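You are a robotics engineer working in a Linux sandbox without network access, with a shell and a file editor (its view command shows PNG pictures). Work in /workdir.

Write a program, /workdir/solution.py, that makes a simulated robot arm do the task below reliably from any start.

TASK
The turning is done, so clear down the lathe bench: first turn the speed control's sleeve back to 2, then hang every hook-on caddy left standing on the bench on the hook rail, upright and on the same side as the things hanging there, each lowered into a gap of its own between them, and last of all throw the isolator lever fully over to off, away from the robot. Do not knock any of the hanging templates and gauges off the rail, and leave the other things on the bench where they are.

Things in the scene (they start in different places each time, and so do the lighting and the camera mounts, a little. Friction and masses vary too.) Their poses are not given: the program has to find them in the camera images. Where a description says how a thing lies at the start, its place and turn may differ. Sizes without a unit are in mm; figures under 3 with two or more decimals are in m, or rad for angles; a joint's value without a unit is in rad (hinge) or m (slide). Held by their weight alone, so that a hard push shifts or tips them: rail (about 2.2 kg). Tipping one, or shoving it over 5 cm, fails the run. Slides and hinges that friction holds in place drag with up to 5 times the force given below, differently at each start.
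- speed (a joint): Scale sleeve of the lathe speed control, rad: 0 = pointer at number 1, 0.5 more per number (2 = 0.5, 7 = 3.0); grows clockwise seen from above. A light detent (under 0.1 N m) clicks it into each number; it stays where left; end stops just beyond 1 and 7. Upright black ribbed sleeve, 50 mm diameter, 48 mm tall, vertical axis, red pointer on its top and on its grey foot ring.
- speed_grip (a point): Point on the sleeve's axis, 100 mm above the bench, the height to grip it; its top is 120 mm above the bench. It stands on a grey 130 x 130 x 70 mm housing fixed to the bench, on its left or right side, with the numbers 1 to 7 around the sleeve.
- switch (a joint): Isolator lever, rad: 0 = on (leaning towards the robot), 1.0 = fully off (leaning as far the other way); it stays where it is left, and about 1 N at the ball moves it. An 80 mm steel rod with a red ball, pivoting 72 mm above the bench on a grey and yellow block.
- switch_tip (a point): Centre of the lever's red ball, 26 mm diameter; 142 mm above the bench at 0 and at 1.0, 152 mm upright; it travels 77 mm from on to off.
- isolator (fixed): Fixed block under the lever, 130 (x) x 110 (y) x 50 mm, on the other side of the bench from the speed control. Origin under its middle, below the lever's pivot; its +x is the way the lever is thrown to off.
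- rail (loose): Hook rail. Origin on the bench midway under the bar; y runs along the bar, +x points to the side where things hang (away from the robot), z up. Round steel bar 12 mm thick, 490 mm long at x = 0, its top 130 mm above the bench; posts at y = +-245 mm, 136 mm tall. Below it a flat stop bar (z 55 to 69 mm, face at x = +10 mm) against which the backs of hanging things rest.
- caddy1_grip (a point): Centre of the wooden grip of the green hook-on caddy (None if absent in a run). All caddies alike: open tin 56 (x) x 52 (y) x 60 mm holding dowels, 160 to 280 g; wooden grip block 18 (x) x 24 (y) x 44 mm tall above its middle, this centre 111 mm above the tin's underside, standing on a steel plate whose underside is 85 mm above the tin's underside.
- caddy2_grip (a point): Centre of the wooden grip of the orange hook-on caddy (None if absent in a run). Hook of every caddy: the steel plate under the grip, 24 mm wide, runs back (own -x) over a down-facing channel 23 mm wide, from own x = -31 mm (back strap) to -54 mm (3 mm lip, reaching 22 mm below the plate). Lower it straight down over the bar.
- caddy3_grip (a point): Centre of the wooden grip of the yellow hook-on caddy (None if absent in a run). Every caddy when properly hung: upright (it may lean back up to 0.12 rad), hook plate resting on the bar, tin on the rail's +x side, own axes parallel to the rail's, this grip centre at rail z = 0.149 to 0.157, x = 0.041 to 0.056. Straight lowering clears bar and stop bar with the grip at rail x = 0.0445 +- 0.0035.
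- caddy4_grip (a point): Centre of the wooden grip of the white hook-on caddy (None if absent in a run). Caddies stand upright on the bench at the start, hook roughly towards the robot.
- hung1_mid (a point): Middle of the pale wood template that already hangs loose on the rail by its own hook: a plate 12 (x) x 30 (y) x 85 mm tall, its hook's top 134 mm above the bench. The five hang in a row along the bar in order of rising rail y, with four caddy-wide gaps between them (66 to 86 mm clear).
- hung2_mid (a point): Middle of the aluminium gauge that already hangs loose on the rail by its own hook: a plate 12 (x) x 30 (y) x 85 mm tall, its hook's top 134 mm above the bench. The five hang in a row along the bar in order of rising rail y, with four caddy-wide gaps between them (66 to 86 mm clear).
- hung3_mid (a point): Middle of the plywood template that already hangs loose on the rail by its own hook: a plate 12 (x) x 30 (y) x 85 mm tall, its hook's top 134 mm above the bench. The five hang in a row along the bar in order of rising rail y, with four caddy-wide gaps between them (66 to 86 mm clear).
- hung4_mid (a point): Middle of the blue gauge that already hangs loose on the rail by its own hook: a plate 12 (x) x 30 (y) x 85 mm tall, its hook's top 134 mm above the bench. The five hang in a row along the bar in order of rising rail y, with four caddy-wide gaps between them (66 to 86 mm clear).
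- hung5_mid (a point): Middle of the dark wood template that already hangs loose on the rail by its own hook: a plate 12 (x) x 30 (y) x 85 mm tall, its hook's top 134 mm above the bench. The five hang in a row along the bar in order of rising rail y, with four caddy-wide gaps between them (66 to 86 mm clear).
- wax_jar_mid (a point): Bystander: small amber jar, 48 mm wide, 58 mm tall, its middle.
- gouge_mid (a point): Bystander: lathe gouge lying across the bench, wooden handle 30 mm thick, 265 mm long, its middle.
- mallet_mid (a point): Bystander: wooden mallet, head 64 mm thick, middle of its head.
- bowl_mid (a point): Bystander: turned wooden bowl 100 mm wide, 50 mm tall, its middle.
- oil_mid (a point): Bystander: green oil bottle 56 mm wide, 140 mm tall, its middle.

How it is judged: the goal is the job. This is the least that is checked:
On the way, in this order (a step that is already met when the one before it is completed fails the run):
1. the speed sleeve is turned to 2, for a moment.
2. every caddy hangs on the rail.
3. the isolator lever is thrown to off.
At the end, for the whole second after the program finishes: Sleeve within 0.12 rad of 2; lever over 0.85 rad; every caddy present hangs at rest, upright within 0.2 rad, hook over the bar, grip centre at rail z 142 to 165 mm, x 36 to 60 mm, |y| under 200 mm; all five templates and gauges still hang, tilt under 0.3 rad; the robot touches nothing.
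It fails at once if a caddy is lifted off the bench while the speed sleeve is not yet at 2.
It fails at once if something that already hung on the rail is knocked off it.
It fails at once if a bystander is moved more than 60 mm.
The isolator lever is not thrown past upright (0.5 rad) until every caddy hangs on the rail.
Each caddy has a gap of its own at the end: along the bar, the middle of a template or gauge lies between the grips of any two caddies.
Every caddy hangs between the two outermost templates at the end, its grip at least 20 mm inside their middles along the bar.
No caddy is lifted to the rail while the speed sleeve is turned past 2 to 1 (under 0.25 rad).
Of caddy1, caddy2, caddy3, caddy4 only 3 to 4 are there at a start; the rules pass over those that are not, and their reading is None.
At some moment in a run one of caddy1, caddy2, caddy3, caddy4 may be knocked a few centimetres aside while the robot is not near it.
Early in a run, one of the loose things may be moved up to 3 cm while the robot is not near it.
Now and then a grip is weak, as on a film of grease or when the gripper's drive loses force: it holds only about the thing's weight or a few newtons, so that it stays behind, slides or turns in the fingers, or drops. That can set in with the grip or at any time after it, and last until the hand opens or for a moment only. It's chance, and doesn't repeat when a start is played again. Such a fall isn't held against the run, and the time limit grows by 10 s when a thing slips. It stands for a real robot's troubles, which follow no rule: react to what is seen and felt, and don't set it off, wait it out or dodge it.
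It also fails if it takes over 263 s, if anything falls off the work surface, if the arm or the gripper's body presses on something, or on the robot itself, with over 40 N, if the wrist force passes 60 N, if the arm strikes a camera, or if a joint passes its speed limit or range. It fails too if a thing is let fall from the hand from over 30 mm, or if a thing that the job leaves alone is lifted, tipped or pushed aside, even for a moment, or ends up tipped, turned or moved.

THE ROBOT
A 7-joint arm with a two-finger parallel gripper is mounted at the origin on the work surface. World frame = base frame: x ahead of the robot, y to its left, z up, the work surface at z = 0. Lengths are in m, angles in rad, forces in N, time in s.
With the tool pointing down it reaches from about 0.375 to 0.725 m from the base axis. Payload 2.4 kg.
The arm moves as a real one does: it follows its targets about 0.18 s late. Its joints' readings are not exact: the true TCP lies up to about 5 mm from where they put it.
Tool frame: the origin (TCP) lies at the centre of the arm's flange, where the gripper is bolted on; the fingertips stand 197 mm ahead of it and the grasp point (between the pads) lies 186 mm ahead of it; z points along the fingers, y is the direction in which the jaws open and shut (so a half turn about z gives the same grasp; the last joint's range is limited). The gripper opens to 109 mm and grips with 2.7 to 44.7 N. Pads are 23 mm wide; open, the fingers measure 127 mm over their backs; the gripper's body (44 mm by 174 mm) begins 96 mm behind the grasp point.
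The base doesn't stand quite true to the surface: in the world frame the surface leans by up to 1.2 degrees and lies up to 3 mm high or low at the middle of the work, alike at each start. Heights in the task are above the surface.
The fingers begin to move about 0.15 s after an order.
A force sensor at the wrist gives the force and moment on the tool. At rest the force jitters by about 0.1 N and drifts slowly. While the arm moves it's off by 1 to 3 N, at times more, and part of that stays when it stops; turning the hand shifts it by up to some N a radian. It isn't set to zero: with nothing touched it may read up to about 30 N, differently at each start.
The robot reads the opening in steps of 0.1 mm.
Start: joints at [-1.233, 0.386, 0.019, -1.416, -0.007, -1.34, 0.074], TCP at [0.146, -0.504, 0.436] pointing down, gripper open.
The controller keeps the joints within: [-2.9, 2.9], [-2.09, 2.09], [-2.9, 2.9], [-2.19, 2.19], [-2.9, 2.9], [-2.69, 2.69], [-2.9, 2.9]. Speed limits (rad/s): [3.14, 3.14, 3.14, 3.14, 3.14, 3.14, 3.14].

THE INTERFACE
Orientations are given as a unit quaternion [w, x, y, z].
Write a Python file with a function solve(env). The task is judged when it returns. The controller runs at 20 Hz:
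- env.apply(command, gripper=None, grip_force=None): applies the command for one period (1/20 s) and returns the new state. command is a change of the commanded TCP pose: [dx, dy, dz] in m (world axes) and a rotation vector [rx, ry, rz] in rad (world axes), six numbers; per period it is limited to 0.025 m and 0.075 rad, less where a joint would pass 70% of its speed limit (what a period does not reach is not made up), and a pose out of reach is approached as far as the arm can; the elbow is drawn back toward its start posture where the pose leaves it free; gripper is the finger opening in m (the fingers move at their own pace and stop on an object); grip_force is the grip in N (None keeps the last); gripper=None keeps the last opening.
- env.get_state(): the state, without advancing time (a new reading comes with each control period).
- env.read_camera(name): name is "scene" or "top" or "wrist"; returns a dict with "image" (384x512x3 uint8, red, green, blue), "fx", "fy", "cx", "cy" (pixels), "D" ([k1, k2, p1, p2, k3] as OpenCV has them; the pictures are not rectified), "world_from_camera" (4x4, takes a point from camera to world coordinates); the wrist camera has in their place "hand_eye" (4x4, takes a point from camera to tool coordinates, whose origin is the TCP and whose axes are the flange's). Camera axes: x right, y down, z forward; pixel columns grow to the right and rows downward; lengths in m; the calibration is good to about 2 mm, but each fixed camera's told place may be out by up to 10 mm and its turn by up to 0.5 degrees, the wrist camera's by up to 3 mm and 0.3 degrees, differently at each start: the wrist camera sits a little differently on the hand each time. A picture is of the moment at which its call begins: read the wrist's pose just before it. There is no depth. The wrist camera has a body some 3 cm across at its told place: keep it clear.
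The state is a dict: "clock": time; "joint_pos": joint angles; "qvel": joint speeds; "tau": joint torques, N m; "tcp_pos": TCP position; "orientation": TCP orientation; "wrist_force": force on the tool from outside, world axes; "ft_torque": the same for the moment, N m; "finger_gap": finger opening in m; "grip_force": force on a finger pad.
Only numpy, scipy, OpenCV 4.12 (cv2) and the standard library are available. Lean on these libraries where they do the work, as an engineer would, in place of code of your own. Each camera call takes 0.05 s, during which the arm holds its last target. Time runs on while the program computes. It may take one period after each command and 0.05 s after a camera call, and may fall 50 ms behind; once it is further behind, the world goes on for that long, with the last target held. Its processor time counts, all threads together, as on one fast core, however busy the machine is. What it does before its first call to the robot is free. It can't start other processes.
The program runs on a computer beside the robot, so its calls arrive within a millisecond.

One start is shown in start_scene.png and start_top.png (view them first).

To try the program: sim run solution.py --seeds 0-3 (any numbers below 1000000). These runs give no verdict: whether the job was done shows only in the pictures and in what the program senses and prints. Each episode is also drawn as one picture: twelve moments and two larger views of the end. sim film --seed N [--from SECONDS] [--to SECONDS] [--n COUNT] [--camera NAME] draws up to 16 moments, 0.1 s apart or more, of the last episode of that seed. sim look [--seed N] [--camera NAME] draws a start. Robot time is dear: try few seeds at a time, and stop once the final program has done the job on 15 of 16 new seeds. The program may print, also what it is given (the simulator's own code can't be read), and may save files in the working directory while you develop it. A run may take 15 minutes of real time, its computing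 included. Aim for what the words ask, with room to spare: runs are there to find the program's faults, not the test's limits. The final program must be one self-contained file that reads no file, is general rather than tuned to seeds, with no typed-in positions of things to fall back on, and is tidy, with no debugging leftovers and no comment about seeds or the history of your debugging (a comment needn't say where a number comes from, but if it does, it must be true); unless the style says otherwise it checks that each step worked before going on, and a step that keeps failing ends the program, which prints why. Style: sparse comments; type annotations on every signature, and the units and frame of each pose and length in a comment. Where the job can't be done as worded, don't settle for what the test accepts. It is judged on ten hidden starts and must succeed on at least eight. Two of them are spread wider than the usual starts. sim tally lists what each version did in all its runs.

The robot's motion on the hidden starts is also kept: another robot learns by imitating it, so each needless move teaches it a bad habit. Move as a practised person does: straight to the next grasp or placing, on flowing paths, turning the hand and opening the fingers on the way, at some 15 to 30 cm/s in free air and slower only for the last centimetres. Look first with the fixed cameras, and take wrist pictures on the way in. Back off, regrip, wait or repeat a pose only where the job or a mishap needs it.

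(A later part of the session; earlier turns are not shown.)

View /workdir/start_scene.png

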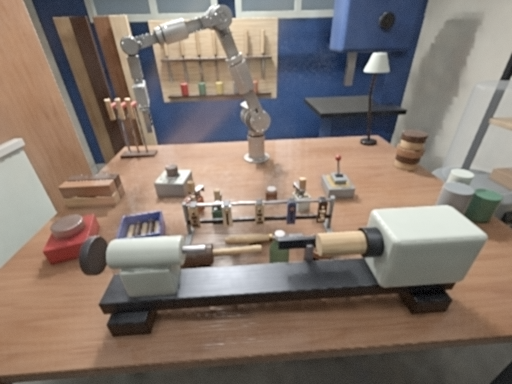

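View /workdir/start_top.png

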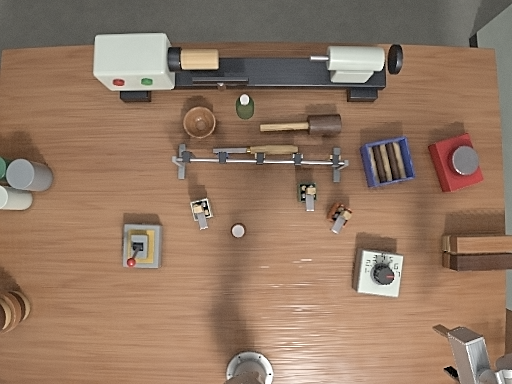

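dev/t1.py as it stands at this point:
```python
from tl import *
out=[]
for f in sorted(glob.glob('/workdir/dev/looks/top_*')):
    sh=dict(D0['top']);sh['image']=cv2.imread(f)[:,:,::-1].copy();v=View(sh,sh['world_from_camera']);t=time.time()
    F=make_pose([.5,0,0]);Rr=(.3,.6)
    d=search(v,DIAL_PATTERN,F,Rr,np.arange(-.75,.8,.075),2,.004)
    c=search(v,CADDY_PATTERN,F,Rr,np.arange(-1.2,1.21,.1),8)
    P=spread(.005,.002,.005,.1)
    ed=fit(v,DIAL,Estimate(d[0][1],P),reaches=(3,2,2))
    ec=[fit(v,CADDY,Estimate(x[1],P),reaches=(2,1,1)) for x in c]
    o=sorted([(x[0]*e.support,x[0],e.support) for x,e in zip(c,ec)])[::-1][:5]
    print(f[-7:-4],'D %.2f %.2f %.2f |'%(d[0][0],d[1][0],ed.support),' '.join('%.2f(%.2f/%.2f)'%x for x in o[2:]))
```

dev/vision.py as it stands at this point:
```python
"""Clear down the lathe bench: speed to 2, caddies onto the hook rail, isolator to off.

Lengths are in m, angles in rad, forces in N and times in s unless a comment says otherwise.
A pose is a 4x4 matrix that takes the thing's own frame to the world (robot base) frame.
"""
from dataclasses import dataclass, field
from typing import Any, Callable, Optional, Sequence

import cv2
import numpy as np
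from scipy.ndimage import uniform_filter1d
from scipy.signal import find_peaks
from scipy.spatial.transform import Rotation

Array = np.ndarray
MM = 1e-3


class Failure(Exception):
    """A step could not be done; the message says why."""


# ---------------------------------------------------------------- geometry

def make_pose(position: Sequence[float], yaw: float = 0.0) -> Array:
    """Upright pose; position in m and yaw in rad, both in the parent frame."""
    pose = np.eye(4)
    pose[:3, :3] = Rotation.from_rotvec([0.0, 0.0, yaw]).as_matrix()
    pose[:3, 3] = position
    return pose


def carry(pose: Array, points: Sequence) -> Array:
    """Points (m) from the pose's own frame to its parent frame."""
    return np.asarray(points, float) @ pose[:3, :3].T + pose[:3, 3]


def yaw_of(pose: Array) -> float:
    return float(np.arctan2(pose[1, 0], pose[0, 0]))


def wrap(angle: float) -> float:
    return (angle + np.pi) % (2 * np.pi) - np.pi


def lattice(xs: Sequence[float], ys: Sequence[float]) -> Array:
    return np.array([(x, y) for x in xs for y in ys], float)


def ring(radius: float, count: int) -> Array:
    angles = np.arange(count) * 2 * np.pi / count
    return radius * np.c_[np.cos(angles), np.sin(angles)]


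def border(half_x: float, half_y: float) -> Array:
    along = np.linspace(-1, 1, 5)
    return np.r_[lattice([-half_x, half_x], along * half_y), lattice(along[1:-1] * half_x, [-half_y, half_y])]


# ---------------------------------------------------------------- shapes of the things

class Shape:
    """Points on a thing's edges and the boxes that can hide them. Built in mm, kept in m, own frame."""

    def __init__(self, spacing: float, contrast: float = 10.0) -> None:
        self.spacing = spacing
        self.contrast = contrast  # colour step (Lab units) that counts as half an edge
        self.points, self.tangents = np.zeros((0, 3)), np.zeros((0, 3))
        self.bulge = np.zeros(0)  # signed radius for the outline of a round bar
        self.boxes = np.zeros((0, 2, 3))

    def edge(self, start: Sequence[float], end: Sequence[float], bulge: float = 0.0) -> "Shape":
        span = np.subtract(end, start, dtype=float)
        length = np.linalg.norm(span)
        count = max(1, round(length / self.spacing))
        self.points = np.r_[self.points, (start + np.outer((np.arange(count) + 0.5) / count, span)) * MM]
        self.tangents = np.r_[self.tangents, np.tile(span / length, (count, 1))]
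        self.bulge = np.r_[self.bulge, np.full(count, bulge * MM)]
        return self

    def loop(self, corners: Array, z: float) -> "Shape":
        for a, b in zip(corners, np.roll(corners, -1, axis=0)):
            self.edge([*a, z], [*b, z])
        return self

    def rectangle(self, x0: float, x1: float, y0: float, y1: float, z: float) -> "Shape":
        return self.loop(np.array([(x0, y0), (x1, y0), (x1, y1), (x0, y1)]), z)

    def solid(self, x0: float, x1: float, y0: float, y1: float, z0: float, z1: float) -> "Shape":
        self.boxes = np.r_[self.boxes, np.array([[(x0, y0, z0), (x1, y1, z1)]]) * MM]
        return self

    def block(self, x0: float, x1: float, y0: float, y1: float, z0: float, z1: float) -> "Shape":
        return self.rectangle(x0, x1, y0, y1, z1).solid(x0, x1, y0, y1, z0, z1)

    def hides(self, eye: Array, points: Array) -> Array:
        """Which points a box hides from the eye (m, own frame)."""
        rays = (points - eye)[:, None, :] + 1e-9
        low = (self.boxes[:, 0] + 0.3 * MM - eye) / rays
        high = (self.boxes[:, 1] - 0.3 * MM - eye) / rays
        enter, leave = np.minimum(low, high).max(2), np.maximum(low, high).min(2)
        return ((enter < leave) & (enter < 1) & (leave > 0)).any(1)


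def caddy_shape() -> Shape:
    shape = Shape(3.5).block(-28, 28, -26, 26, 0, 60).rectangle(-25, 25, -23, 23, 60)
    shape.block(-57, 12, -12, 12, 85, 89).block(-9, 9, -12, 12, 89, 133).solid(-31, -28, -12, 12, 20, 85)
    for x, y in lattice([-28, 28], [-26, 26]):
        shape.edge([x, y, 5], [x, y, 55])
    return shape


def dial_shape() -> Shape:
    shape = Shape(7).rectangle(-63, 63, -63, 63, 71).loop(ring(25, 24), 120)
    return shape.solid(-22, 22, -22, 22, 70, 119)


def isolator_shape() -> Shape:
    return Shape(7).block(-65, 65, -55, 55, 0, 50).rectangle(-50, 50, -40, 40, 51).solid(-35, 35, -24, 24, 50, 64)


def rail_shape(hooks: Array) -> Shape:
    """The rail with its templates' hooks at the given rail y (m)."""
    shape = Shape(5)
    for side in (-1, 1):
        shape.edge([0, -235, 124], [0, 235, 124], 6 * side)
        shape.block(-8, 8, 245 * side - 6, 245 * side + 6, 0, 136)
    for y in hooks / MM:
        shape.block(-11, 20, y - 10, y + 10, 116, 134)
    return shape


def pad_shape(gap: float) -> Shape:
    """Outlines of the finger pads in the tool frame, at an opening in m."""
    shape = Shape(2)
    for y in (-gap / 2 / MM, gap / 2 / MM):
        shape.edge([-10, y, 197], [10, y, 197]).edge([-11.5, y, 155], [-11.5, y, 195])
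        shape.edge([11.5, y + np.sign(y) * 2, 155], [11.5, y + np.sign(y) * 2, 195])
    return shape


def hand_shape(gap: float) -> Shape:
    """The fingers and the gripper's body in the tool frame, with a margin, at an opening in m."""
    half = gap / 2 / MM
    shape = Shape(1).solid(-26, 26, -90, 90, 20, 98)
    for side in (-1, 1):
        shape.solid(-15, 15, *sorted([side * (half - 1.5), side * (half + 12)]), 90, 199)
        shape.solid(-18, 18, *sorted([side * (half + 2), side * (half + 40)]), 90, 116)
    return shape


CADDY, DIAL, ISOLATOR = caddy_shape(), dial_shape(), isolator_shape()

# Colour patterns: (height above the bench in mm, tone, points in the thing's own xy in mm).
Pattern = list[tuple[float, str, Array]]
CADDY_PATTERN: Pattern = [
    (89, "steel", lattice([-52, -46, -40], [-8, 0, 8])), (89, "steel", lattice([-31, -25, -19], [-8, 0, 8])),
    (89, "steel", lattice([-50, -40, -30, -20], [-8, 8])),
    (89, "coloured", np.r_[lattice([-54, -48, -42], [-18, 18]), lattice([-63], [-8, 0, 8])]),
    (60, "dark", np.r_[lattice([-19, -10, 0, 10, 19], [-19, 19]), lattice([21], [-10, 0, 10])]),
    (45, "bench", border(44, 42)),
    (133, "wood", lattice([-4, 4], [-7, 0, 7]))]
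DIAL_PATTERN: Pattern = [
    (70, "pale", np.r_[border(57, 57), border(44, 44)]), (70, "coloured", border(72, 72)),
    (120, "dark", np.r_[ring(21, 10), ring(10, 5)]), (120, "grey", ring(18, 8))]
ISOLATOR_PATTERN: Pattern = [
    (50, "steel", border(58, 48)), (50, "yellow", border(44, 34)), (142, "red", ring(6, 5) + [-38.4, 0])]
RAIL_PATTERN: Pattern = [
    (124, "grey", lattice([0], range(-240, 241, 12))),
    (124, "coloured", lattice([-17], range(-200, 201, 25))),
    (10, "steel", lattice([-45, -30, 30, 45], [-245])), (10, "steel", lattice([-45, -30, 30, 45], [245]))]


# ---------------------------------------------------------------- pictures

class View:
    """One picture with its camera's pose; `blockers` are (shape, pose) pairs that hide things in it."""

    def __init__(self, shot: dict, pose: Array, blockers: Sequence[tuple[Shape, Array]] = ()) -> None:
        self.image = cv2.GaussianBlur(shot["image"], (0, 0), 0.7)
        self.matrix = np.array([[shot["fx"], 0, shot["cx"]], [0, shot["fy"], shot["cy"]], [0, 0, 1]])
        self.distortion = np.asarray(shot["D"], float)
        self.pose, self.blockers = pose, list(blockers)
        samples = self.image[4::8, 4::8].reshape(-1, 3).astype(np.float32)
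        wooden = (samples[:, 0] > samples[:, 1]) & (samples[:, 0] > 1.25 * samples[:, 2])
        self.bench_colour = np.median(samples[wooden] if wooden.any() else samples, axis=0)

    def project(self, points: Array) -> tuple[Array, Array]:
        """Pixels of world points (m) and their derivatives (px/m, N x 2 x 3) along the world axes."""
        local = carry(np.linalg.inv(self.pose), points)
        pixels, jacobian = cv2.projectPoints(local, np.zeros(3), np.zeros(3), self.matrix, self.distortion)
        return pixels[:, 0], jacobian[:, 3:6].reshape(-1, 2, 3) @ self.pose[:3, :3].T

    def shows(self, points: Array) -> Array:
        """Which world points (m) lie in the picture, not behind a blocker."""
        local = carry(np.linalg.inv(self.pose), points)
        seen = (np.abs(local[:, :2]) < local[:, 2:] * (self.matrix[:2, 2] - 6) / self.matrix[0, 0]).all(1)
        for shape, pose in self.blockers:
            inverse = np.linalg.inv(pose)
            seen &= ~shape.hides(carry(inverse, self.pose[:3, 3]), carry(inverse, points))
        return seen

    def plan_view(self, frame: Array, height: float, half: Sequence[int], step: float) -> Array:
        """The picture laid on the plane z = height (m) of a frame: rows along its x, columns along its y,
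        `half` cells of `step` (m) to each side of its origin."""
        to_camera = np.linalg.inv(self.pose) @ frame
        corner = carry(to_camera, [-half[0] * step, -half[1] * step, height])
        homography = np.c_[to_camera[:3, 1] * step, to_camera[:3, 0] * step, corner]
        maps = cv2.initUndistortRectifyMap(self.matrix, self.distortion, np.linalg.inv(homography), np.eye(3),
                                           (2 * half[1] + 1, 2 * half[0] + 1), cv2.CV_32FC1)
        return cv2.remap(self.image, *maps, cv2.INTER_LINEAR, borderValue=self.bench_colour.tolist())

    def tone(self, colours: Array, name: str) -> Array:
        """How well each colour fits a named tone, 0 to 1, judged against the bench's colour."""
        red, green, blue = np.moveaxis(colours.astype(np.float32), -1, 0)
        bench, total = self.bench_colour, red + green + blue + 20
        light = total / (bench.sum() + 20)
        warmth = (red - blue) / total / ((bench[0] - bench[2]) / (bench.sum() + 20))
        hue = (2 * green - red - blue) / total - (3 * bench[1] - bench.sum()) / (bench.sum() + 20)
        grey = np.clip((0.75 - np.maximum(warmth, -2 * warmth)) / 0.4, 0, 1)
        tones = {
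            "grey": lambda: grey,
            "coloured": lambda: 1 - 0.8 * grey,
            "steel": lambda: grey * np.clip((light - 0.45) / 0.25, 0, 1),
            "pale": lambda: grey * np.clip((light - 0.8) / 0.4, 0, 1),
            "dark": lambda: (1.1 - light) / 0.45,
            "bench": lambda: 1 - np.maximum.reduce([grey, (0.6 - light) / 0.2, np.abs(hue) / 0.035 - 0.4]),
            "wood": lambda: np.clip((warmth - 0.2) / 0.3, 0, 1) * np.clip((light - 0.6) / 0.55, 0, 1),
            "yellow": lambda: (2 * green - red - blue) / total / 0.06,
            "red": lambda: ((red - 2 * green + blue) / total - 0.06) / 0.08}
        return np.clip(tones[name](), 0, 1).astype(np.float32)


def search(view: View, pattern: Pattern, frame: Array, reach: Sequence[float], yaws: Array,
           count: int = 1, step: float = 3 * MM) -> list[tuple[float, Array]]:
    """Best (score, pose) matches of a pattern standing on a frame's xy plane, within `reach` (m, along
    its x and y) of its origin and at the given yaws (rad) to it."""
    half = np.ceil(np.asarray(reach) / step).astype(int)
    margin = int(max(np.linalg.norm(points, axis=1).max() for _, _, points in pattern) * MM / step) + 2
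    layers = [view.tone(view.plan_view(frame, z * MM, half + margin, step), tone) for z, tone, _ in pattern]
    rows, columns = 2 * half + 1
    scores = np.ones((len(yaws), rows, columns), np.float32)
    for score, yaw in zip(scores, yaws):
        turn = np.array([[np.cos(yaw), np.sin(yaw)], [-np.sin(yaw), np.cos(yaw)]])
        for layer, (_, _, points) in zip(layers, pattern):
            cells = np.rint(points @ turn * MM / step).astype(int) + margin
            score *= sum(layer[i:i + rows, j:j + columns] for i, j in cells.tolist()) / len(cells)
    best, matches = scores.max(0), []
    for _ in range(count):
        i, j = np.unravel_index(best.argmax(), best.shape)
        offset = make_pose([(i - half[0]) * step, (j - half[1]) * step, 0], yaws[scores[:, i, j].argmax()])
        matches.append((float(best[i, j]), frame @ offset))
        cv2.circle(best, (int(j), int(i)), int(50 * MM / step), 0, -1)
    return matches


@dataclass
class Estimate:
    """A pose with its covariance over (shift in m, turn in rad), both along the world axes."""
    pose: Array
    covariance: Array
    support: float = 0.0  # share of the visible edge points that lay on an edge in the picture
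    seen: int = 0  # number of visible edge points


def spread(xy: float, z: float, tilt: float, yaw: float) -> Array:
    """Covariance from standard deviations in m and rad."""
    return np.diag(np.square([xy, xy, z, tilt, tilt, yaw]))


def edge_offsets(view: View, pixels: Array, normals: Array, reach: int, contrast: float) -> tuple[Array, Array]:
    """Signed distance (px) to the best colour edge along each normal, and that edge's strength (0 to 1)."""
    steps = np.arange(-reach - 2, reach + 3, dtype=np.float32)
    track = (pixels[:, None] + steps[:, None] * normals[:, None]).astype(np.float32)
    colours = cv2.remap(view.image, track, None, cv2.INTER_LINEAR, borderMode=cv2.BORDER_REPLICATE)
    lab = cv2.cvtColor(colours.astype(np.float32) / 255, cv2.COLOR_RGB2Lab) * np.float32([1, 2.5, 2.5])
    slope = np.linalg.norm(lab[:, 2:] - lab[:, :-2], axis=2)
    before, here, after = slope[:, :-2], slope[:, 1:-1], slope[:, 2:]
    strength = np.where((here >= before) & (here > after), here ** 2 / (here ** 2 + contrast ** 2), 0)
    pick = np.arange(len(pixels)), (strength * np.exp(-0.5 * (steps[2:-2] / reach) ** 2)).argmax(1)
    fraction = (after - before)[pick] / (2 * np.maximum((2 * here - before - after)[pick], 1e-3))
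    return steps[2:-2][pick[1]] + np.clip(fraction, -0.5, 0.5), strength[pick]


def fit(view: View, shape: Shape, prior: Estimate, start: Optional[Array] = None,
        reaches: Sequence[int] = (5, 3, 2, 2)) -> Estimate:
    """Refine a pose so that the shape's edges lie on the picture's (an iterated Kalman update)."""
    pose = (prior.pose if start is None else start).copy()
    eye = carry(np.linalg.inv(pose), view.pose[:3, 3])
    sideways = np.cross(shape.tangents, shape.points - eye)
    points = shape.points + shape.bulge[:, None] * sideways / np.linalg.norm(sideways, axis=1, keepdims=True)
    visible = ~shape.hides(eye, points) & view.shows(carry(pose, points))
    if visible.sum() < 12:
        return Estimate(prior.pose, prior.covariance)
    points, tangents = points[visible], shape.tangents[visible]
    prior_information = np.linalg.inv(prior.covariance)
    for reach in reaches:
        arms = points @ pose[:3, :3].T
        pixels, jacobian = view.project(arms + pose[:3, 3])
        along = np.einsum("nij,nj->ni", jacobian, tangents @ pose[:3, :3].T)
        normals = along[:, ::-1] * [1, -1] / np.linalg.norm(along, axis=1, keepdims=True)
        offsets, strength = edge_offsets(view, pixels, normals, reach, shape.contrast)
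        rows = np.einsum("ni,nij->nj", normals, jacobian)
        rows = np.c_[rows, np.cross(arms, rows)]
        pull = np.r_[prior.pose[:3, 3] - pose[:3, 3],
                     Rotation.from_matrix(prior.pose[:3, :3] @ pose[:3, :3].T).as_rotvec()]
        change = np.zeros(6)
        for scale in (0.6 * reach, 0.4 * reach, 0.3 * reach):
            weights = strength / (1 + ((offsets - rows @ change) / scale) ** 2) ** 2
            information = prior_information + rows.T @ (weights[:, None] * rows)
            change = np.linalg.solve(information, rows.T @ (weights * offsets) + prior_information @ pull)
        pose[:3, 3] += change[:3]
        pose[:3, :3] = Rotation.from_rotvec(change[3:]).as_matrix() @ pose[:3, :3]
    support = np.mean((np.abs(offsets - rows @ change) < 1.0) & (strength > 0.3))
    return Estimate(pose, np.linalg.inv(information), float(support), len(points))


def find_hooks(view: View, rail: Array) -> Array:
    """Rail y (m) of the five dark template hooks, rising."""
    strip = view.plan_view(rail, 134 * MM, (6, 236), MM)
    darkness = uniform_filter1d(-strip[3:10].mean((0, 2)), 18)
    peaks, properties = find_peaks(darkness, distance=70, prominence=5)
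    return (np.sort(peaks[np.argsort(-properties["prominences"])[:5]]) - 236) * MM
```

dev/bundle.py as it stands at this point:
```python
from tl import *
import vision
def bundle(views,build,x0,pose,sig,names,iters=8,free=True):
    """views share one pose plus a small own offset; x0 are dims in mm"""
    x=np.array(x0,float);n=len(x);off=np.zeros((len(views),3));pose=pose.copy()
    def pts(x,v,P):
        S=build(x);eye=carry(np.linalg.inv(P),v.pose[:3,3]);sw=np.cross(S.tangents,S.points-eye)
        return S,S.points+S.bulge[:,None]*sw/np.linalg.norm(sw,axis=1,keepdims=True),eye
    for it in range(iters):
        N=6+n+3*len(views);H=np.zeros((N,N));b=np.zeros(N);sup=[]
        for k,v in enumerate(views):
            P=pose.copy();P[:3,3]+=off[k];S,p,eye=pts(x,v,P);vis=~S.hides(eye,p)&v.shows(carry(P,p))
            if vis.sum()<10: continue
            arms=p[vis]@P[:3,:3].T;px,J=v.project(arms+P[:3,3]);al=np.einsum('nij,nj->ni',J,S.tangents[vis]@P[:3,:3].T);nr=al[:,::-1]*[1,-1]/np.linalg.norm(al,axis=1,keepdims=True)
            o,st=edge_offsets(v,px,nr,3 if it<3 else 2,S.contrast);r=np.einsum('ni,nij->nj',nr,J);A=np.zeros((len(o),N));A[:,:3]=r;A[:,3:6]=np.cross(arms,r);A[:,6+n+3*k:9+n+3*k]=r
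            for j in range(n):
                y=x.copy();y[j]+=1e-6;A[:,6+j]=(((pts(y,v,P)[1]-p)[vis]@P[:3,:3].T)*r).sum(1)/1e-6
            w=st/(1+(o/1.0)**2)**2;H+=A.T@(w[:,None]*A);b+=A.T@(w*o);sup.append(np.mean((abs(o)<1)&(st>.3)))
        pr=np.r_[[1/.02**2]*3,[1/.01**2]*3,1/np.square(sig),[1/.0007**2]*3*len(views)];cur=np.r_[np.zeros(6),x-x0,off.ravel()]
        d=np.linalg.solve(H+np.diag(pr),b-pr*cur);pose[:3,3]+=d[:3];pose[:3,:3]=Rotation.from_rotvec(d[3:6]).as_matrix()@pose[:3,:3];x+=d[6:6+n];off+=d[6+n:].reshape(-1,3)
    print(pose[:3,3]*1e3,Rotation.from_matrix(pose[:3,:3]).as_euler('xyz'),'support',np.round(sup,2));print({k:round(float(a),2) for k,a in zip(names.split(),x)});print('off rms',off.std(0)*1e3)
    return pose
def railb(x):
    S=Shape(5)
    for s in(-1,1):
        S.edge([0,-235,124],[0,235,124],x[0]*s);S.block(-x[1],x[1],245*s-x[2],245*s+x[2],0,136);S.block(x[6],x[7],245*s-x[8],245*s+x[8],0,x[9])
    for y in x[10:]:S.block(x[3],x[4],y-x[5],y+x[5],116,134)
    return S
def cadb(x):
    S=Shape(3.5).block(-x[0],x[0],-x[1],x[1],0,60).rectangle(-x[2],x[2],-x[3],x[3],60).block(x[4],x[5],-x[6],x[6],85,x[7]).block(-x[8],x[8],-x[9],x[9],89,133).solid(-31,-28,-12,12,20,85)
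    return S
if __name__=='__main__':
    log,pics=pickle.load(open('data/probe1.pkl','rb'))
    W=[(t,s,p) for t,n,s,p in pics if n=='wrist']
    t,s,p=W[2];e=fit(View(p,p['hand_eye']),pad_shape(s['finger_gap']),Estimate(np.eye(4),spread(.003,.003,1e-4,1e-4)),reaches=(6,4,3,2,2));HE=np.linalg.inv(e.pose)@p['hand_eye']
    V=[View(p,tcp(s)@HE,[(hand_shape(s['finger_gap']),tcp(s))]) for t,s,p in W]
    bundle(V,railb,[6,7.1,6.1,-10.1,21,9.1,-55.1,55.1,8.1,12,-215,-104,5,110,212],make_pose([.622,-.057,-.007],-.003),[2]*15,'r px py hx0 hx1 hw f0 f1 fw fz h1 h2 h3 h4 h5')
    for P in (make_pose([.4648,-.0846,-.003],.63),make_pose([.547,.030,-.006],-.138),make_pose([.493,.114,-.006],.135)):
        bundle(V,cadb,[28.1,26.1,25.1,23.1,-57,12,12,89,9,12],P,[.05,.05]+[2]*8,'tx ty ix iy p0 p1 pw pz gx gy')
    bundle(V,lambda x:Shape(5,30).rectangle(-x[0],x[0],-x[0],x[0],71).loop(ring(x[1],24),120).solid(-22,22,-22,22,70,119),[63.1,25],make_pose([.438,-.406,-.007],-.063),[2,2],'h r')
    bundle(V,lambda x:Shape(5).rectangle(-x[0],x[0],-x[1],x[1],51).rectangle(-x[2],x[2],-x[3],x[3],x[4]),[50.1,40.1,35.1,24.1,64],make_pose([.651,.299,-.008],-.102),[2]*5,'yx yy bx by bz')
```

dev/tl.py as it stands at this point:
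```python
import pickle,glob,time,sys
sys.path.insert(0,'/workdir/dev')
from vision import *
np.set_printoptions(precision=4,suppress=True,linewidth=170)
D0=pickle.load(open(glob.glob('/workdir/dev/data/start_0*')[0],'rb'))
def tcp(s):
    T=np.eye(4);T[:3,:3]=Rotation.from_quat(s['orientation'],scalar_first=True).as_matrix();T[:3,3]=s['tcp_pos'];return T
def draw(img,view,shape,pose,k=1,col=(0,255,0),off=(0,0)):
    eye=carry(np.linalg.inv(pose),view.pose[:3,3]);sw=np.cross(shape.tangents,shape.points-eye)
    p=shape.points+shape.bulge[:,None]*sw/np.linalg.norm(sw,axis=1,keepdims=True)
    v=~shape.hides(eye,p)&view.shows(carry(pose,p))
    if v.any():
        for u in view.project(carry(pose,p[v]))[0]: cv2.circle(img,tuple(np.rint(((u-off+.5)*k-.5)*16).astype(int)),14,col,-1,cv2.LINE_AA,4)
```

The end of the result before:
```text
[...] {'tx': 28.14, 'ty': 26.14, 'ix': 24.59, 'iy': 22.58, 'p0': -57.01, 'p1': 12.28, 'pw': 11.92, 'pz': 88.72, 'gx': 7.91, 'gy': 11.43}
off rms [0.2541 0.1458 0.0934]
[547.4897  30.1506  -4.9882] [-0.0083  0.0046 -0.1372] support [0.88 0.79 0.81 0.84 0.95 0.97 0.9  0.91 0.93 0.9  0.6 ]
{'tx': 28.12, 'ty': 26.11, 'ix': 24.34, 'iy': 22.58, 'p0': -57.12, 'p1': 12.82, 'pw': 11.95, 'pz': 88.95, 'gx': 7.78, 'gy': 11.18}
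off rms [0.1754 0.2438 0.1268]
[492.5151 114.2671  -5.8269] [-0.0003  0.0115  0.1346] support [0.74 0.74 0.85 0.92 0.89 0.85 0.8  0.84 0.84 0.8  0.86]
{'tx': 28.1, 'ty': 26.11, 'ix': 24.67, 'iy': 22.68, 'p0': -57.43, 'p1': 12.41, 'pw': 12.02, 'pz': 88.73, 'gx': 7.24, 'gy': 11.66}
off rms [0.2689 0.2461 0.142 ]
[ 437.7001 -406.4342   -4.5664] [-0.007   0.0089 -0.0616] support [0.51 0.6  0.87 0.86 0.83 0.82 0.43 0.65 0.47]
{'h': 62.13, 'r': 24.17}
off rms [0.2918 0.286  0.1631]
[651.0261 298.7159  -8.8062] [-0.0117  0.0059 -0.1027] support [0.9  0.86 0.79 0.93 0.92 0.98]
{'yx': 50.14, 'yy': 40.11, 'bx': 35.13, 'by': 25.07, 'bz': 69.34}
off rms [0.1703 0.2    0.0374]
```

```bash
cd /workdir/dev; cat > t8.py <<'E'
from tl import *
c=[]
for f in sorted(glob.glob('/workdir/dev/looks/top_*')):
    sh=dict(D0['top']);sh['image']=cv2.imread(f)[:,:,::-1].copy();v=View(sh,sh['world_from_camera'])
    r=search(v,RAIL_PATTERN,make_pose([.5,0,0]),(.25,.25),np.arange(-.45,.451,.015))[0][1];h=find_hooks(v,r)
    v.image=sh['image'];im=v.plan_view(r@make_pose([.06,0,0]),.05,(45,130),.002)[:,:,::-1].copy()
    for y in (h[1:]+h[:-1])/2: cv2.rectangle(im,(int(130+y*500-13),45-22),(int(130+y*500+13),45+6),(0,255,0),1)
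    im=im[::-1,::-1].copy();cv2.putText(im,'%s %.2f %.2f %.2f'%(f[-7:-4],*r[:2,3],yaw_of(r)),(0,10),0,.4,(0,255,255),1);c.append(im)
cv2.imwrite('a.png',np.vstack([np.hstack(c[i:i+6]) for i in range(0,66,6)]))
E
python3 t8.py
```

View /workdir/dev/a.png

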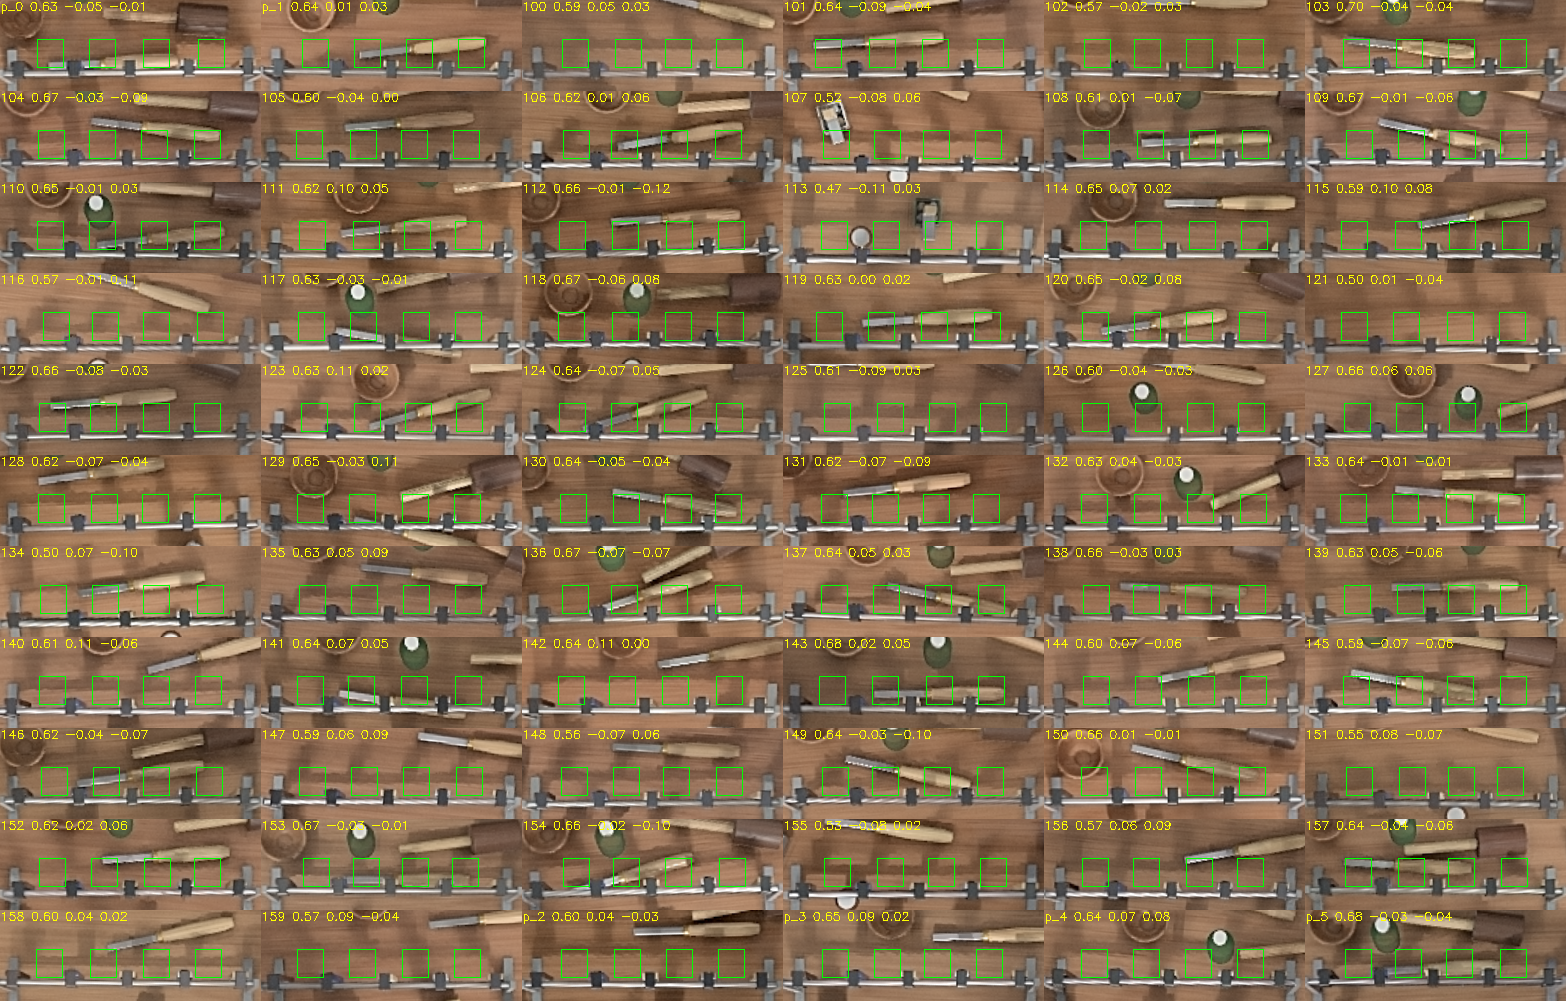

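```bash
cd /workdir; cat > solution.py <<'E'
"""Clear down the lathe bench: speed to 2, caddies onto the hook rail, isolator to off.

The top camera finds each thing by its colours; the wrist camera then fits the thing's edges on the way in.
Lengths are in m, angles in rad, forces in N and times in s unless a comment says otherwise.
A pose is a 4x4 matrix from a thing's own frame to the world (robot base) frame, unless another is named.
"""
from collections import deque
from dataclasses import dataclass
from itertools import permutations
from typing import Any, Callable, Optional, Sequence

import cv2
import numpy as np
from scipy.ndimage import uniform_filter1d
from scipy.signal import find_peaks
from scipy.spatial.transform import Rotation

Array = np.ndarray
MM = 1e-3
TRIES = 4

# Arm and hand
PERIOD = 0.05  # s
GRASP_POINT = np.array([0.0, 0.0, 0.186])  # m, tool frame
SHOULDER_HEIGHT, WRIST_TO_GRASP, ARM_SPAN = 0.226, 0.327, 0.808  # m; the span keeps the elbow a little bent
LAG = np.array([0.0, 0.10, 0.19, 0.28, 0.24, 0.13, 0.04, 0.02])  # weights of the last targets in the arm's place
TWIST_LIMIT = 2.6  # rad of hand yaw from the arm's bearing
SPEED, ACCELERATION = 0.27, 0.8  # m/s, m/s^2
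TURN_SPEED, TURN_ACCELERATION = 1.1, 4.0  # rad/s, rad/s^2
GRIP_FORCE = 35.0  # N
CRUISE = 0.205  # m, world z of the empty hand's grasp point: the fingertips clear everything on the bench

# Things (m, in their own frames)
SLEEVE_GRASP = np.array([0.0, 0.0, 0.101])
SLEEVE_TARGET = 0.5  # rad on the scale: number 2
CADDY_GRASP = np.array([0.0, 0.0, 0.110])
HUNG_X, HUNG_Z = 0.0445, 0.045  # rail x and z of a caddy's underside centre when its plate meets the bar
RAIL_TOP, HUNG_TOP, LEVER_TOP = 0.136, 0.178, 0.165
LEVER_PIVOT, LEVER_LENGTH, BALL_RADIUS = 0.072, 0.080, 0.013


class Failure(Exception):
    """A step could not be done; the message says why."""


# ---------------------------------------------------------------- geometry

def make_pose(position: Sequence[float], yaw: float = 0.0) -> Array:
    """Upright pose; position (m) and yaw (rad) in the parent frame."""
    pose = np.eye(4)
    pose[:3, :3] = Rotation.from_rotvec([0.0, 0.0, yaw]).as_matrix()
    pose[:3, 3] = position
    return pose


def carry(pose: Array, points: Sequence) -> Array:
    """Points (m) from the pose's own frame to its parent frame."""
    return np.asarray(points, float) @ pose[:3, :3].T + pose[:3, 3]


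def yaw_of(pose: Array) -> float:
    return float(np.arctan2(pose[1, 0], pose[0, 0]))


def tilt_of(pose: Array) -> float:
    return float(np.arccos(np.clip(pose[2, 2], -1, 1)))


def bearing(point: Array) -> float:
    """Direction (rad) of a world point from the robot's base."""
    return float(np.arctan2(point[1], point[0]))


def apart(a: Array, b: Array) -> float:
    """Level distance (m) between two points."""
    return float(np.hypot(a[0] - b[0], a[1] - b[1]))


def wrap(angle: float) -> float:
    return (angle + np.pi) % (2 * np.pi) - np.pi


def lattice(xs: Sequence[float], ys: Sequence[float]) -> Array:
    return np.array([(x, y) for x in xs for y in ys], float)


def ring(radius: float, count: int) -> Array:
    angles = np.arange(count) * 2 * np.pi / count
    return radius * np.c_[np.cos(angles), np.sin(angles)]


def border(half_x: float, half_y: float) -> Array:
    along = np.linspace(-1, 1, 5)
    return np.r_[lattice([-half_x, half_x], along * half_y), lattice(along[1:-1] * half_x, [-half_y, half_y])]


def ball_at(angle: float) -> Array:
    """Centre of the lever's ball (m, isolator frame) at a lever angle (rad)."""
    return np.array([LEVER_LENGTH * np.sin(angle - 0.5), 0.0, LEVER_PIVOT + LEVER_LENGTH * np.cos(angle - 0.5)])


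# ---------------------------------------------------------------- how the things look

class Shape:
    """Points on a thing's edges and the boxes that can hide them. Built in mm, kept in m, own frame."""

    def __init__(self, spacing: float = 5.0, contrast: float = 10.0) -> None:
        self.spacing = spacing
        self.contrast = contrast  # colour step (Lab units) that counts as half an edge
        self.points, self.tangents = np.zeros((0, 3)), np.zeros((0, 3))
        self.bulge = np.zeros(0)  # signed radius, for the outline of a round bar
        self.boxes = np.zeros((0, 2, 3))

    def edge(self, start: Sequence[float], end: Sequence[float], bulge: float = 0.0) -> "Shape":
        span = np.subtract(end, start, dtype=float)
        length = np.linalg.norm(span)
        count = max(1, round(length / self.spacing))
        self.points = np.r_[self.points, (start + np.outer((np.arange(count) + 0.5) / count, span)) * MM]
        self.tangents = np.r_[self.tangents, np.tile(span / length, (count, 1))]
        self.bulge = np.r_[self.bulge, np.full(count, bulge * MM)]
        return self

    def loop(self, corners: Array, z: float) -> "Shape":
        for a, b in zip(corners, np.roll(corners, -1, axis=0)):
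            self.edge([*a, z], [*b, z])
        return self

    def rectangle(self, x0: float, x1: float, y0: float, y1: float, z: float) -> "Shape":
        return self.loop(np.array([(x0, y0), (x1, y0), (x1, y1), (x0, y1)]), z)

    def solid(self, x0: float, x1: float, y0: float, y1: float, z0: float, z1: float) -> "Shape":
        self.boxes = np.r_[self.boxes, np.array([[(x0, y0, z0), (x1, y1, z1)]]) * MM]
        return self

    def block(self, x0: float, x1: float, y0: float, y1: float, z0: float, z1: float) -> "Shape":
        return self.rectangle(x0, x1, y0, y1, z1).solid(x0, x1, y0, y1, z0, z1)

    def hides(self, eye: Array, points: Array) -> Array:
        """Which points a box hides from the eye (m, own frame)."""
        rays = (points - eye)[:, None, :] + 1e-9
        low = (self.boxes[:, 0] + 0.3 * MM - eye) / rays
        high = (self.boxes[:, 1] - 0.3 * MM - eye) / rays
        enter, leave = np.minimum(low, high).max(2), np.maximum(low, high).min(2)
        return ((enter < leave) & (enter < 1) & (leave > 0)).any(1)


def caddy_shape() -> Shape:
    shape = Shape(3.5).block(-28, 28, -26, 26, 0, 60).rectangle(-24.6, 24.6, -22.6, 22.6, 60)
    shape.block(-57, 12.4, -12, 12, 85, 89).block(-8.2, 8.2, -11.5, 11.5, 89, 133).solid(-31, -28, -12, 12, 20, 85)
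    for x, y in lattice([-28, 28], [-26, 26]):
        shape.edge([x, y, 5], [x, y, 55])
    return shape


def rail_shape(hooks: Array) -> Shape:
    """The rail with its templates' hooks at the given rail y (m)."""
    shape = Shape()
    for side in (-1, 1):
        shape.edge([0, -235, 124], [0, 235, 124], 5.7 * side)
        shape.block(-7.3, 7.3, 245 * side - 6, 245 * side + 6, 0, 136)
    for y in hooks / MM:
        shape.block(-9.4, 22, y - 10, y + 10, 116, 134)
    return shape


def pad_shape(gap: float) -> Shape:
    """Outlines of the finger pads in the tool frame, at an opening in m."""
    shape = Shape(2)
    for y in (-gap / 2 / MM, gap / 2 / MM):
        outer = y + 2 * np.sign(y)
        shape.edge([-10, y, 197], [10, y, 197]).edge([-11.5, y, 155], [-11.5, y, 195])
        shape.edge([11.5, outer, 155], [11.5, outer, 195])
    return shape


def hand_shape(gap: float) -> Shape:
    """The fingers and the gripper's body in the tool frame, with a margin, at an opening in m."""
    half = gap / 2 / MM
    shape = Shape().solid(-26, 26, -90, 90, 20, 98)
    for side in (-1, 1):
        shape.solid(-14, 14, *sorted([side * (half - 1), side * (half + 11)]), 90, 199)
        shape.solid(-18, 18, *sorted([side * (half + 2), side * (half + 40)]), 90, 116)
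    return shape


CADDY = caddy_shape()
DIAL = Shape(6, 30).rectangle(-62.3, 62.3, -62.3, 62.3, 71).loop(ring(24.4, 24), 120).solid(-22, 22, -22, 22, 70, 119)
ISOLATOR = Shape().rectangle(-50, 50, -40, 40, 51).block(-35, 35, -25, 25, 50, 69.5)

# Colour patterns: (height in mm, tone, xy points in mm), in the thing's own frame.
Pattern = list[tuple[float, str, Array]]
CADDY_PATTERN: Pattern = [
    (89, "steel", lattice([-52, -46, -40], [-8, 0, 8])), (89, "steel", lattice([-31, -25, -19], [-8, 0, 8])),
    (89, "steel", lattice([-50, -40, -30, -20], [-8, 8])),
    (89, "coloured", np.r_[lattice([-54, -48, -42], [-18, 18]), lattice([-63], [-8, 0, 8])]),
    (60, "dark", np.r_[lattice([-19, -10, 0, 10, 19], [-19, 19]), lattice([21], [-10, 0, 10])]),
    (45, "bench", border(44, 42)), (133, "wood", lattice([-4, 4], [-7, 0, 7]))]
DIAL_PATTERN: Pattern = [
    (70, "pale", np.r_[border(57, 57), border(44, 44)]), (70, "coloured", border(72, 72)),
    (120, "dark", np.r_[ring(21, 10), ring(10, 5)]), (120, "grey", ring(18, 8))]
ISOLATOR_PATTERN: Pattern = [
    (50, "steel", border(58, 48)), (50, "yellow", border(44, 34)), (142, "red", ring(6, 5) + [-38.4, 0])]
RAIL_PATTERN: Pattern = [
    (124, "grey", lattice([0], range(-240, 241, 12))), (124, "coloured", lattice([-17], range(-200, 201, 25))),
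    (10, "steel", lattice([-45, -30, 30, 45], [-245])), (10, "steel", lattice([-45, -30, 30, 45], [245]))]
JAR_PATTERN: Pattern = [(58, "pale", np.r_[ring(15, 10), ring(7, 4)]), (58, "bench", ring(36, 16)),
                        (58, "dark", ring(23, 16))]
BOTTLE_PATTERN: Pattern = [(140, "pale", ring(8, 8)), (100, "green", ring(22, 12)), (50, "green", ring(22, 12))]


def hook_pattern(hooks: Array) -> Pattern:
    """The bar with its templates' hooks at the given rail y (m), for close views."""
    ys = hooks / MM
    tops = lattice([-5, 3, 11, 18], np.add.outer(ys, [-7, 0, 7]).ravel())
    between = np.add.outer(ys[:-1], [25, 50, 75]).ravel()
    return [(124, "grey", lattice([-3, 3], between)), (124, "coloured", lattice([-11], between)),
            (134, "grey", tops), (134, "dark", tops), (134, "coloured", lattice([-15], ys))]


# ---------------------------------------------------------------- pictures

class View:
    """One picture with its camera's pose; `blockers` are (shape, pose) pairs that hide things in it."""

    def __init__(self, shot: dict, pose: Array, blockers: Sequence[tuple[Shape, Array]] = ()) -> None:
        self.image = cv2.GaussianBlur(shot["image"], (0, 0), 0.7)
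        self.matrix = np.array([[shot["fx"], 0, shot["cx"]], [0, shot["fy"], shot["cy"]], [0, 0, 1]])
        self.distortion = np.asarray(shot["D"], float)
        self.pose, self.blockers = pose, list(blockers)
        samples = self.image[4::8, 4::8].reshape(-1, 3).astype(np.float32)
        wooden = (samples[:, 0] > samples[:, 1]) & (samples[:, 0] > 1.25 * samples[:, 2])
        self.bench_colour = np.median(samples[wooden] if wooden.any() else samples, axis=0)

    def project(self, points: Array) -> tuple[Array, Array]:
        """Pixels of world points (m) and their derivatives (px/m, N x 2 x 3) along the world axes."""
        local = carry(np.linalg.inv(self.pose), points)
        pixels, jacobian = cv2.projectPoints(local, np.zeros(3), np.zeros(3), self.matrix, self.distortion)
        return pixels[:, 0], jacobian[:, 3:6].reshape(-1, 2, 3) @ self.pose[:3, :3].T

    def shows(self, points: Array) -> Array:
        """Which world points (m) lie in the picture, not behind a blocker."""
        local = carry(np.linalg.inv(self.pose), points)
        seen = (np.abs(local[:, :2]) < local[:, 2:] * (self.matrix[:2, 2] - 6) / self.matrix[0, 0]).all(1)
        for shape, pose in self.blockers:
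            inverse = np.linalg.inv(pose)
            seen &= ~shape.hides(carry(inverse, self.pose[:3, 3]), carry(inverse, points))
        return seen

    def plan_view(self, frame: Array, height: float, half: Sequence[int], step: float) -> Array:
        """The picture laid on the plane z = height (m) of a frame: rows along its x, columns along its y,
        `half` cells of `step` (m) to each side of its origin."""
        to_camera = np.linalg.inv(self.pose) @ frame
        corner = carry(to_camera, [-half[0] * step, -half[1] * step, height])
        homography = np.c_[to_camera[:3, 1] * step, to_camera[:3, 0] * step, corner]
        maps = cv2.initUndistortRectifyMap(self.matrix, self.distortion, np.linalg.inv(homography), np.eye(3),
                                           (2 * half[1] + 1, 2 * half[0] + 1), cv2.CV_32FC1)
        return cv2.remap(self.image, *maps, cv2.INTER_LINEAR, borderValue=self.bench_colour.tolist())

    def tone(self, colours: Array, name: str) -> Array:
        """How well each colour fits a named tone, 0 to 1, judged against the bench's colour."""
        red, green, blue = np.moveaxis(colours.astype(np.float32), -1, 0)
        bench, total = self.bench_colour, red + green + blue + 20
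        light = total / (bench.sum() + 20)
        warmth = (red - blue) / total / ((bench[0] - bench[2]) / (bench.sum() + 20))
        greenness = (2 * green - red - blue) / total
        bench_greenness = (3 * bench[1] - bench.sum()) / (bench.sum() + 20)
        grey = np.clip((0.75 - np.maximum(warmth, -2 * warmth)) / 0.4, 0, 1)
        tones = {
            "grey": lambda: grey,
            "coloured": lambda: 1 - 0.8 * grey,
            "steel": lambda: grey * np.clip((light - 0.45) / 0.25, 0, 1),
            "pale": lambda: grey * np.clip((light - 0.8) / 0.4, 0, 1),
            "dark": lambda: (1.1 - light) / 0.45,
            "bench": lambda: 1 - np.maximum.reduce(
                [grey, (0.6 - light) / 0.2, np.abs(greenness - bench_greenness) / 0.035 - 0.4]),
            "wood": lambda: np.clip((warmth - 0.2) / 0.3, 0, 1) * np.clip((light - 0.6) / 0.55, 0, 1),
            "yellow": lambda: greenness / 0.06,
            "green": lambda: (green - np.maximum(red, blue)) / total / 0.03,
            "red": lambda: (-greenness - 0.06) / 0.08}
        return np.clip(tones[name](), 0, 1).astype(np.float32)


def search(view: View, pattern: Pattern, frame: Array, reach: Sequence[float], yaws: Sequence[float],
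           count: int = 1, step: float = 3 * MM) -> list[tuple[float, Array]]:
    """Best (score, pose) matches of a pattern standing on a frame's xy plane, within `reach` (m, along
    its x and y) of its origin and at the given yaws (rad) to it."""
    half = np.ceil(np.asarray(reach) / step).astype(int)
    margin = int(max(np.linalg.norm(points, axis=1).max() for _, _, points in pattern) * MM / step) + 2
    layers = {(z, tone): view.tone(view.plan_view(frame, z * MM, half + margin, step), tone)
              for z, tone in {group[:2] for group in pattern}}
    rows, columns = 2 * half + 1
    scores = np.ones((len(yaws), rows, columns), np.float32)
    for score, yaw in zip(scores, yaws):
        turn = np.array([[np.cos(yaw), np.sin(yaw)], [-np.sin(yaw), np.cos(yaw)]])
        for z, tone, points in pattern:
            cells = np.rint(points @ turn * MM / step).astype(int) + margin
            score *= sum(layers[z, tone][i:i + rows, j:j + columns] for i, j in cells.tolist()) / len(cells)
    best, matches = scores.max(0), []
    for _ in range(count):
        i, j = np.unravel_index(best.argmax(), best.shape)
        offset = make_pose([(i - half[0]) * step, (j - half[1]) * step, 0], yaws[scores[:, i, j].argmax()])
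        matches.append((float(best[i, j]), frame @ offset))
        cv2.circle(best, (int(j), int(i)), int(50 * MM / step), 0, -1)
    return matches


def spread(xy: float, z: float, tilt: float, yaw: float) -> Array:
    """Covariance of a pose from standard deviations in m and rad."""
    return np.diag(np.square([xy, xy, z, tilt, tilt, yaw]))


ROUGH = spread(0.008, 0.005, 0.008, 0.08)  # of a pose that was only matched by colour
DRIFT = spread(0.001, 0.0005, 0.001, 0.003)  # added between wrist pictures, as the joints' errors change


@dataclass
class Estimate:
    """A pose with its covariance over (shift in m, turn in rad), both along the parent frame's axes."""
    pose: Array
    covariance: Array
    support: float = 0.0  # share of the visible edge points that lay on an edge in the picture


def edge_offsets(view: View, pixels: Array, normals: Array, reach: int, contrast: float) -> tuple[Array, Array]:
    """Signed distance (px) to the best colour edge along each normal, and that edge's strength (0 to 1)."""
    steps = np.arange(-reach - 2, reach + 3, dtype=np.float32)
    track = (pixels[:, None] + steps[:, None] * normals[:, None]).astype(np.float32)
    colours = cv2.remap(view.image, track, None, cv2.INTER_LINEAR, borderMode=cv2.BORDER_REPLICATE)
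    lab = cv2.cvtColor(colours.astype(np.float32) / 255, cv2.COLOR_RGB2Lab) * np.float32([1, 2.5, 2.5])
    slope = np.linalg.norm(lab[:, 2:] - lab[:, :-2], axis=2)
    before, here, after = slope[:, :-2], slope[:, 1:-1], slope[:, 2:]
    strength = np.where((here >= before) & (here > after), here ** 2 / (here ** 2 + contrast ** 2), 0)
    pick = np.arange(len(pixels)), (strength * np.exp(-0.5 * (steps[2:-2] / reach) ** 2)).argmax(1)
    fraction = (after - before)[pick] / (2 * np.maximum((2 * here - before - after)[pick], 1e-3))
    return steps[2:-2][pick[1]] + np.clip(fraction, -0.5, 0.5), strength[pick]


def fit(view: View, shape: Shape, prior: Estimate, reaches: Sequence[int] = (5, 3, 2, 2)) -> Estimate:
    """Refine a pose so that the shape's edges lie on the picture's (an iterated Kalman update);
    `reaches` are the search distances (px) of the rounds."""
    pose = prior.pose.copy()
    eye = carry(np.linalg.inv(pose), view.pose[:3, 3])
    sideways = np.cross(shape.tangents, shape.points - eye)
    points = shape.points + shape.bulge[:, None] * sideways / np.linalg.norm(sideways, axis=1, keepdims=True)
    visible = ~shape.hides(eye, points) & view.shows(carry(pose, points))
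    if visible.sum() < 30:
        return Estimate(prior.pose, prior.covariance)
    points, tangents = points[visible], shape.tangents[visible]
    prior_information = np.linalg.inv(prior.covariance)
    for reach in reaches:
        arms = points @ pose[:3, :3].T
        pixels, jacobian = view.project(arms + pose[:3, 3])
        along = np.einsum("nij,nj->ni", jacobian, tangents @ pose[:3, :3].T)
        normals = along[:, ::-1] * [1, -1] / np.linalg.norm(along, axis=1, keepdims=True)
        offsets, strength = edge_offsets(view, pixels, normals, reach, shape.contrast)
        rows = np.einsum("ni,nij->nj", normals, jacobian)
        rows = np.c_[rows, np.cross(arms, rows)]
        pull = np.r_[prior.pose[:3, 3] - pose[:3, 3],
                     Rotation.from_matrix(prior.pose[:3, :3] @ pose[:3, :3].T).as_rotvec()]
        change = np.zeros(6)
        for scale in (0.6 * reach, 0.4 * reach, 0.3 * reach):
            weights = strength / (1 + ((offsets - rows @ change) / scale) ** 2) ** 2
            information = prior_information + rows.T @ (weights[:, None] * rows)
            change = np.linalg.solve(information, rows.T @ (weights * offsets) + prior_information @ pull)
        pose[:3, 3] += change[:3]
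        pose[:3, :3] = Rotation.from_rotvec(change[3:]).as_matrix() @ pose[:3, :3]
    support = np.mean((np.abs(offsets - rows @ change) < 1.0) & (strength > 0.3))
    return Estimate(pose, np.linalg.inv(information), float(support))


def fit_from_afar(view: View, shape: Shape, pose: Array) -> Estimate:
    """Refine a matched pose in a top picture, which tells nothing of height or tilt."""
    found = fit(view, shape, Estimate(pose, spread(0.005, 0.0005, 0.001, 0.1)), (2, 1, 1))
    return Estimate(found.pose, ROUGH, found.support)


def find_hooks(view: View, rail: Array) -> Array:
    """Rail y (m) of the dark template hooks, rising."""
    strip = view.plan_view(rail, 134 * MM, (3, 236), MM)
    peaks, properties = find_peaks(uniform_filter1d(-strip.mean((0, 2)), 18), distance=70, prominence=5)
    return (np.sort(peaks[np.argsort(-properties["prominences"])[:5]]) - 236) * MM


def read_dial(view: View, dial: Array) -> Optional[float]:
    """The sleeve's angle on its scale (rad), from the red pointer on its top."""
    red = view.tone(view.plan_view(dial, 120 * MM, (24, 24), MM), "red")
    moments = cv2.moments(red * cv2.circle(np.zeros_like(red), (24, 24), 24, 1, -1))
    if moments["m00"] < 15:
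        return None
    towards = np.arctan2(moments["m10"] / moments["m00"] - 24, moments["m01"] / moments["m00"] - 24)
    axis = np.arctan2(2 * moments["mu11"], moments["mu02"] - moments["mu20"]) / 2
    return 1.5 - wrap(towards + wrap(2 * (axis - towards)) / 2)


def read_lever(view: View, isolator: Array) -> Optional[float]:
    """The lever's angle (rad), from where its red ball is."""
    angles = np.arange(-0.1, 1.11, 0.02)
    pixels, jacobian = view.project(carry(isolator, [ball_at(angle) for angle in angles]))
    scales = np.linalg.svd(jacobian, compute_uv=False)[:, -1]
    disc = np.r_[ring(0.9 * BALL_RADIUS, 16), ring(0.5 * BALL_RADIUS, 8)]
    track = (pixels[:, None] + scales[:, None, None] * disc).astype(np.float32)
    redness = view.tone(cv2.remap(view.image, track, None, cv2.INTER_LINEAR), "red").mean(1)
    return float(angles[redness > redness.max() - 0.05].mean()) if redness.max() > 0.4 else None


@dataclass(eq=False)
class Thing:
    """What is known of one thing; `fixed_at` is the clock (s) of the wrist camera's last fix on it."""
    shape: Shape
    pattern: Pattern
    estimate: Estimate
    yaw_reach: float = 0.3
    fixed_at: float = -np.inf

    @property
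    def pose(self) -> Array:
        return self.estimate.pose

    @property
    def place(self) -> Array:
        return self.estimate.pose[:3, 3]

    def follow(self, view: View, clock: float, others: Sequence["Thing"] = ()) -> None:
        """Update from a wrist picture, searching around if the thing is not where it was."""
        seen = view.shows(carry(self.pose, self.shape.points))
        if seen.sum() < min(0.7 * len(seen), 110):
            return
        found = Estimate(self.pose, ROUGH)
        if np.isfinite(self.fixed_at):
            found = fit(view, self.shape, Estimate(self.pose, self.estimate.covariance + DRIFT))
        if found.support < 0.6:
            found = max([found, *self.look_around(view, others)], key=lambda estimate: estimate.support)
        if found.support >= 0.55:
            self.estimate, self.fixed_at = found, clock

    def look_around(self, view: View, others: Sequence["Thing"]) -> list[Estimate]:
        pattern = [(z, tone, points[view.shows(carry(self.pose, np.c_[points, np.full(len(points), z)] * MM))])
                   for z, tone, points in self.pattern]
        pattern = [group for group in pattern if len(group[2]) >= 3]
        if not pattern:
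            return []
        reach = 0.07 if others else 0.04
        matches = search(view, pattern, self.pose, (reach, reach), np.linspace(-1, 1, 9) * self.yaw_reach, 2)
        return [fit(view, self.shape, Estimate(pose, ROUGH), (5, 4, 3, 2, 2)) for score, pose in matches
                if score > max(0.05, 0.5 * matches[0][0])
                and all(other is self or apart(other.place, pose[:3, 3]) > 0.04 for other in others)]


# ---------------------------------------------------------------- motion

def to_polar(point: Array, yaw: float) -> Array:
    """Hand coordinates (radius m, bearing rad, z m, yaw rad) of a world grasp point (m) and hand yaw."""
    return np.array([np.hypot(point[0], point[1]), bearing(point), point[2], yaw])


def to_point(polar: Array) -> Array:
    return np.array([polar[0] * np.cos(polar[1]), polar[0] * np.sin(polar[1]), polar[2]])


def timing(distance: float, speed: float, acceleration: float) -> tuple[float, float]:
    """Duration and ramp time (s) of a move over a distance (m or rad)."""
    ramp = max(min(speed / acceleration, np.sqrt(distance / acceleration)), 0.1)
    return max(distance / speed + ramp, 2 * ramp), ramp


@dataclass
class Stroke:
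    """A smooth change of the hand coordinates. Strokes overlap and add up to a flowing path."""
    change: Array
    start: float
    duration: float
    ramp: float

    def progress(self, time: float) -> float:
        def ramped(t: float) -> float:
            if t >= self.ramp:
                return t - self.ramp / 2
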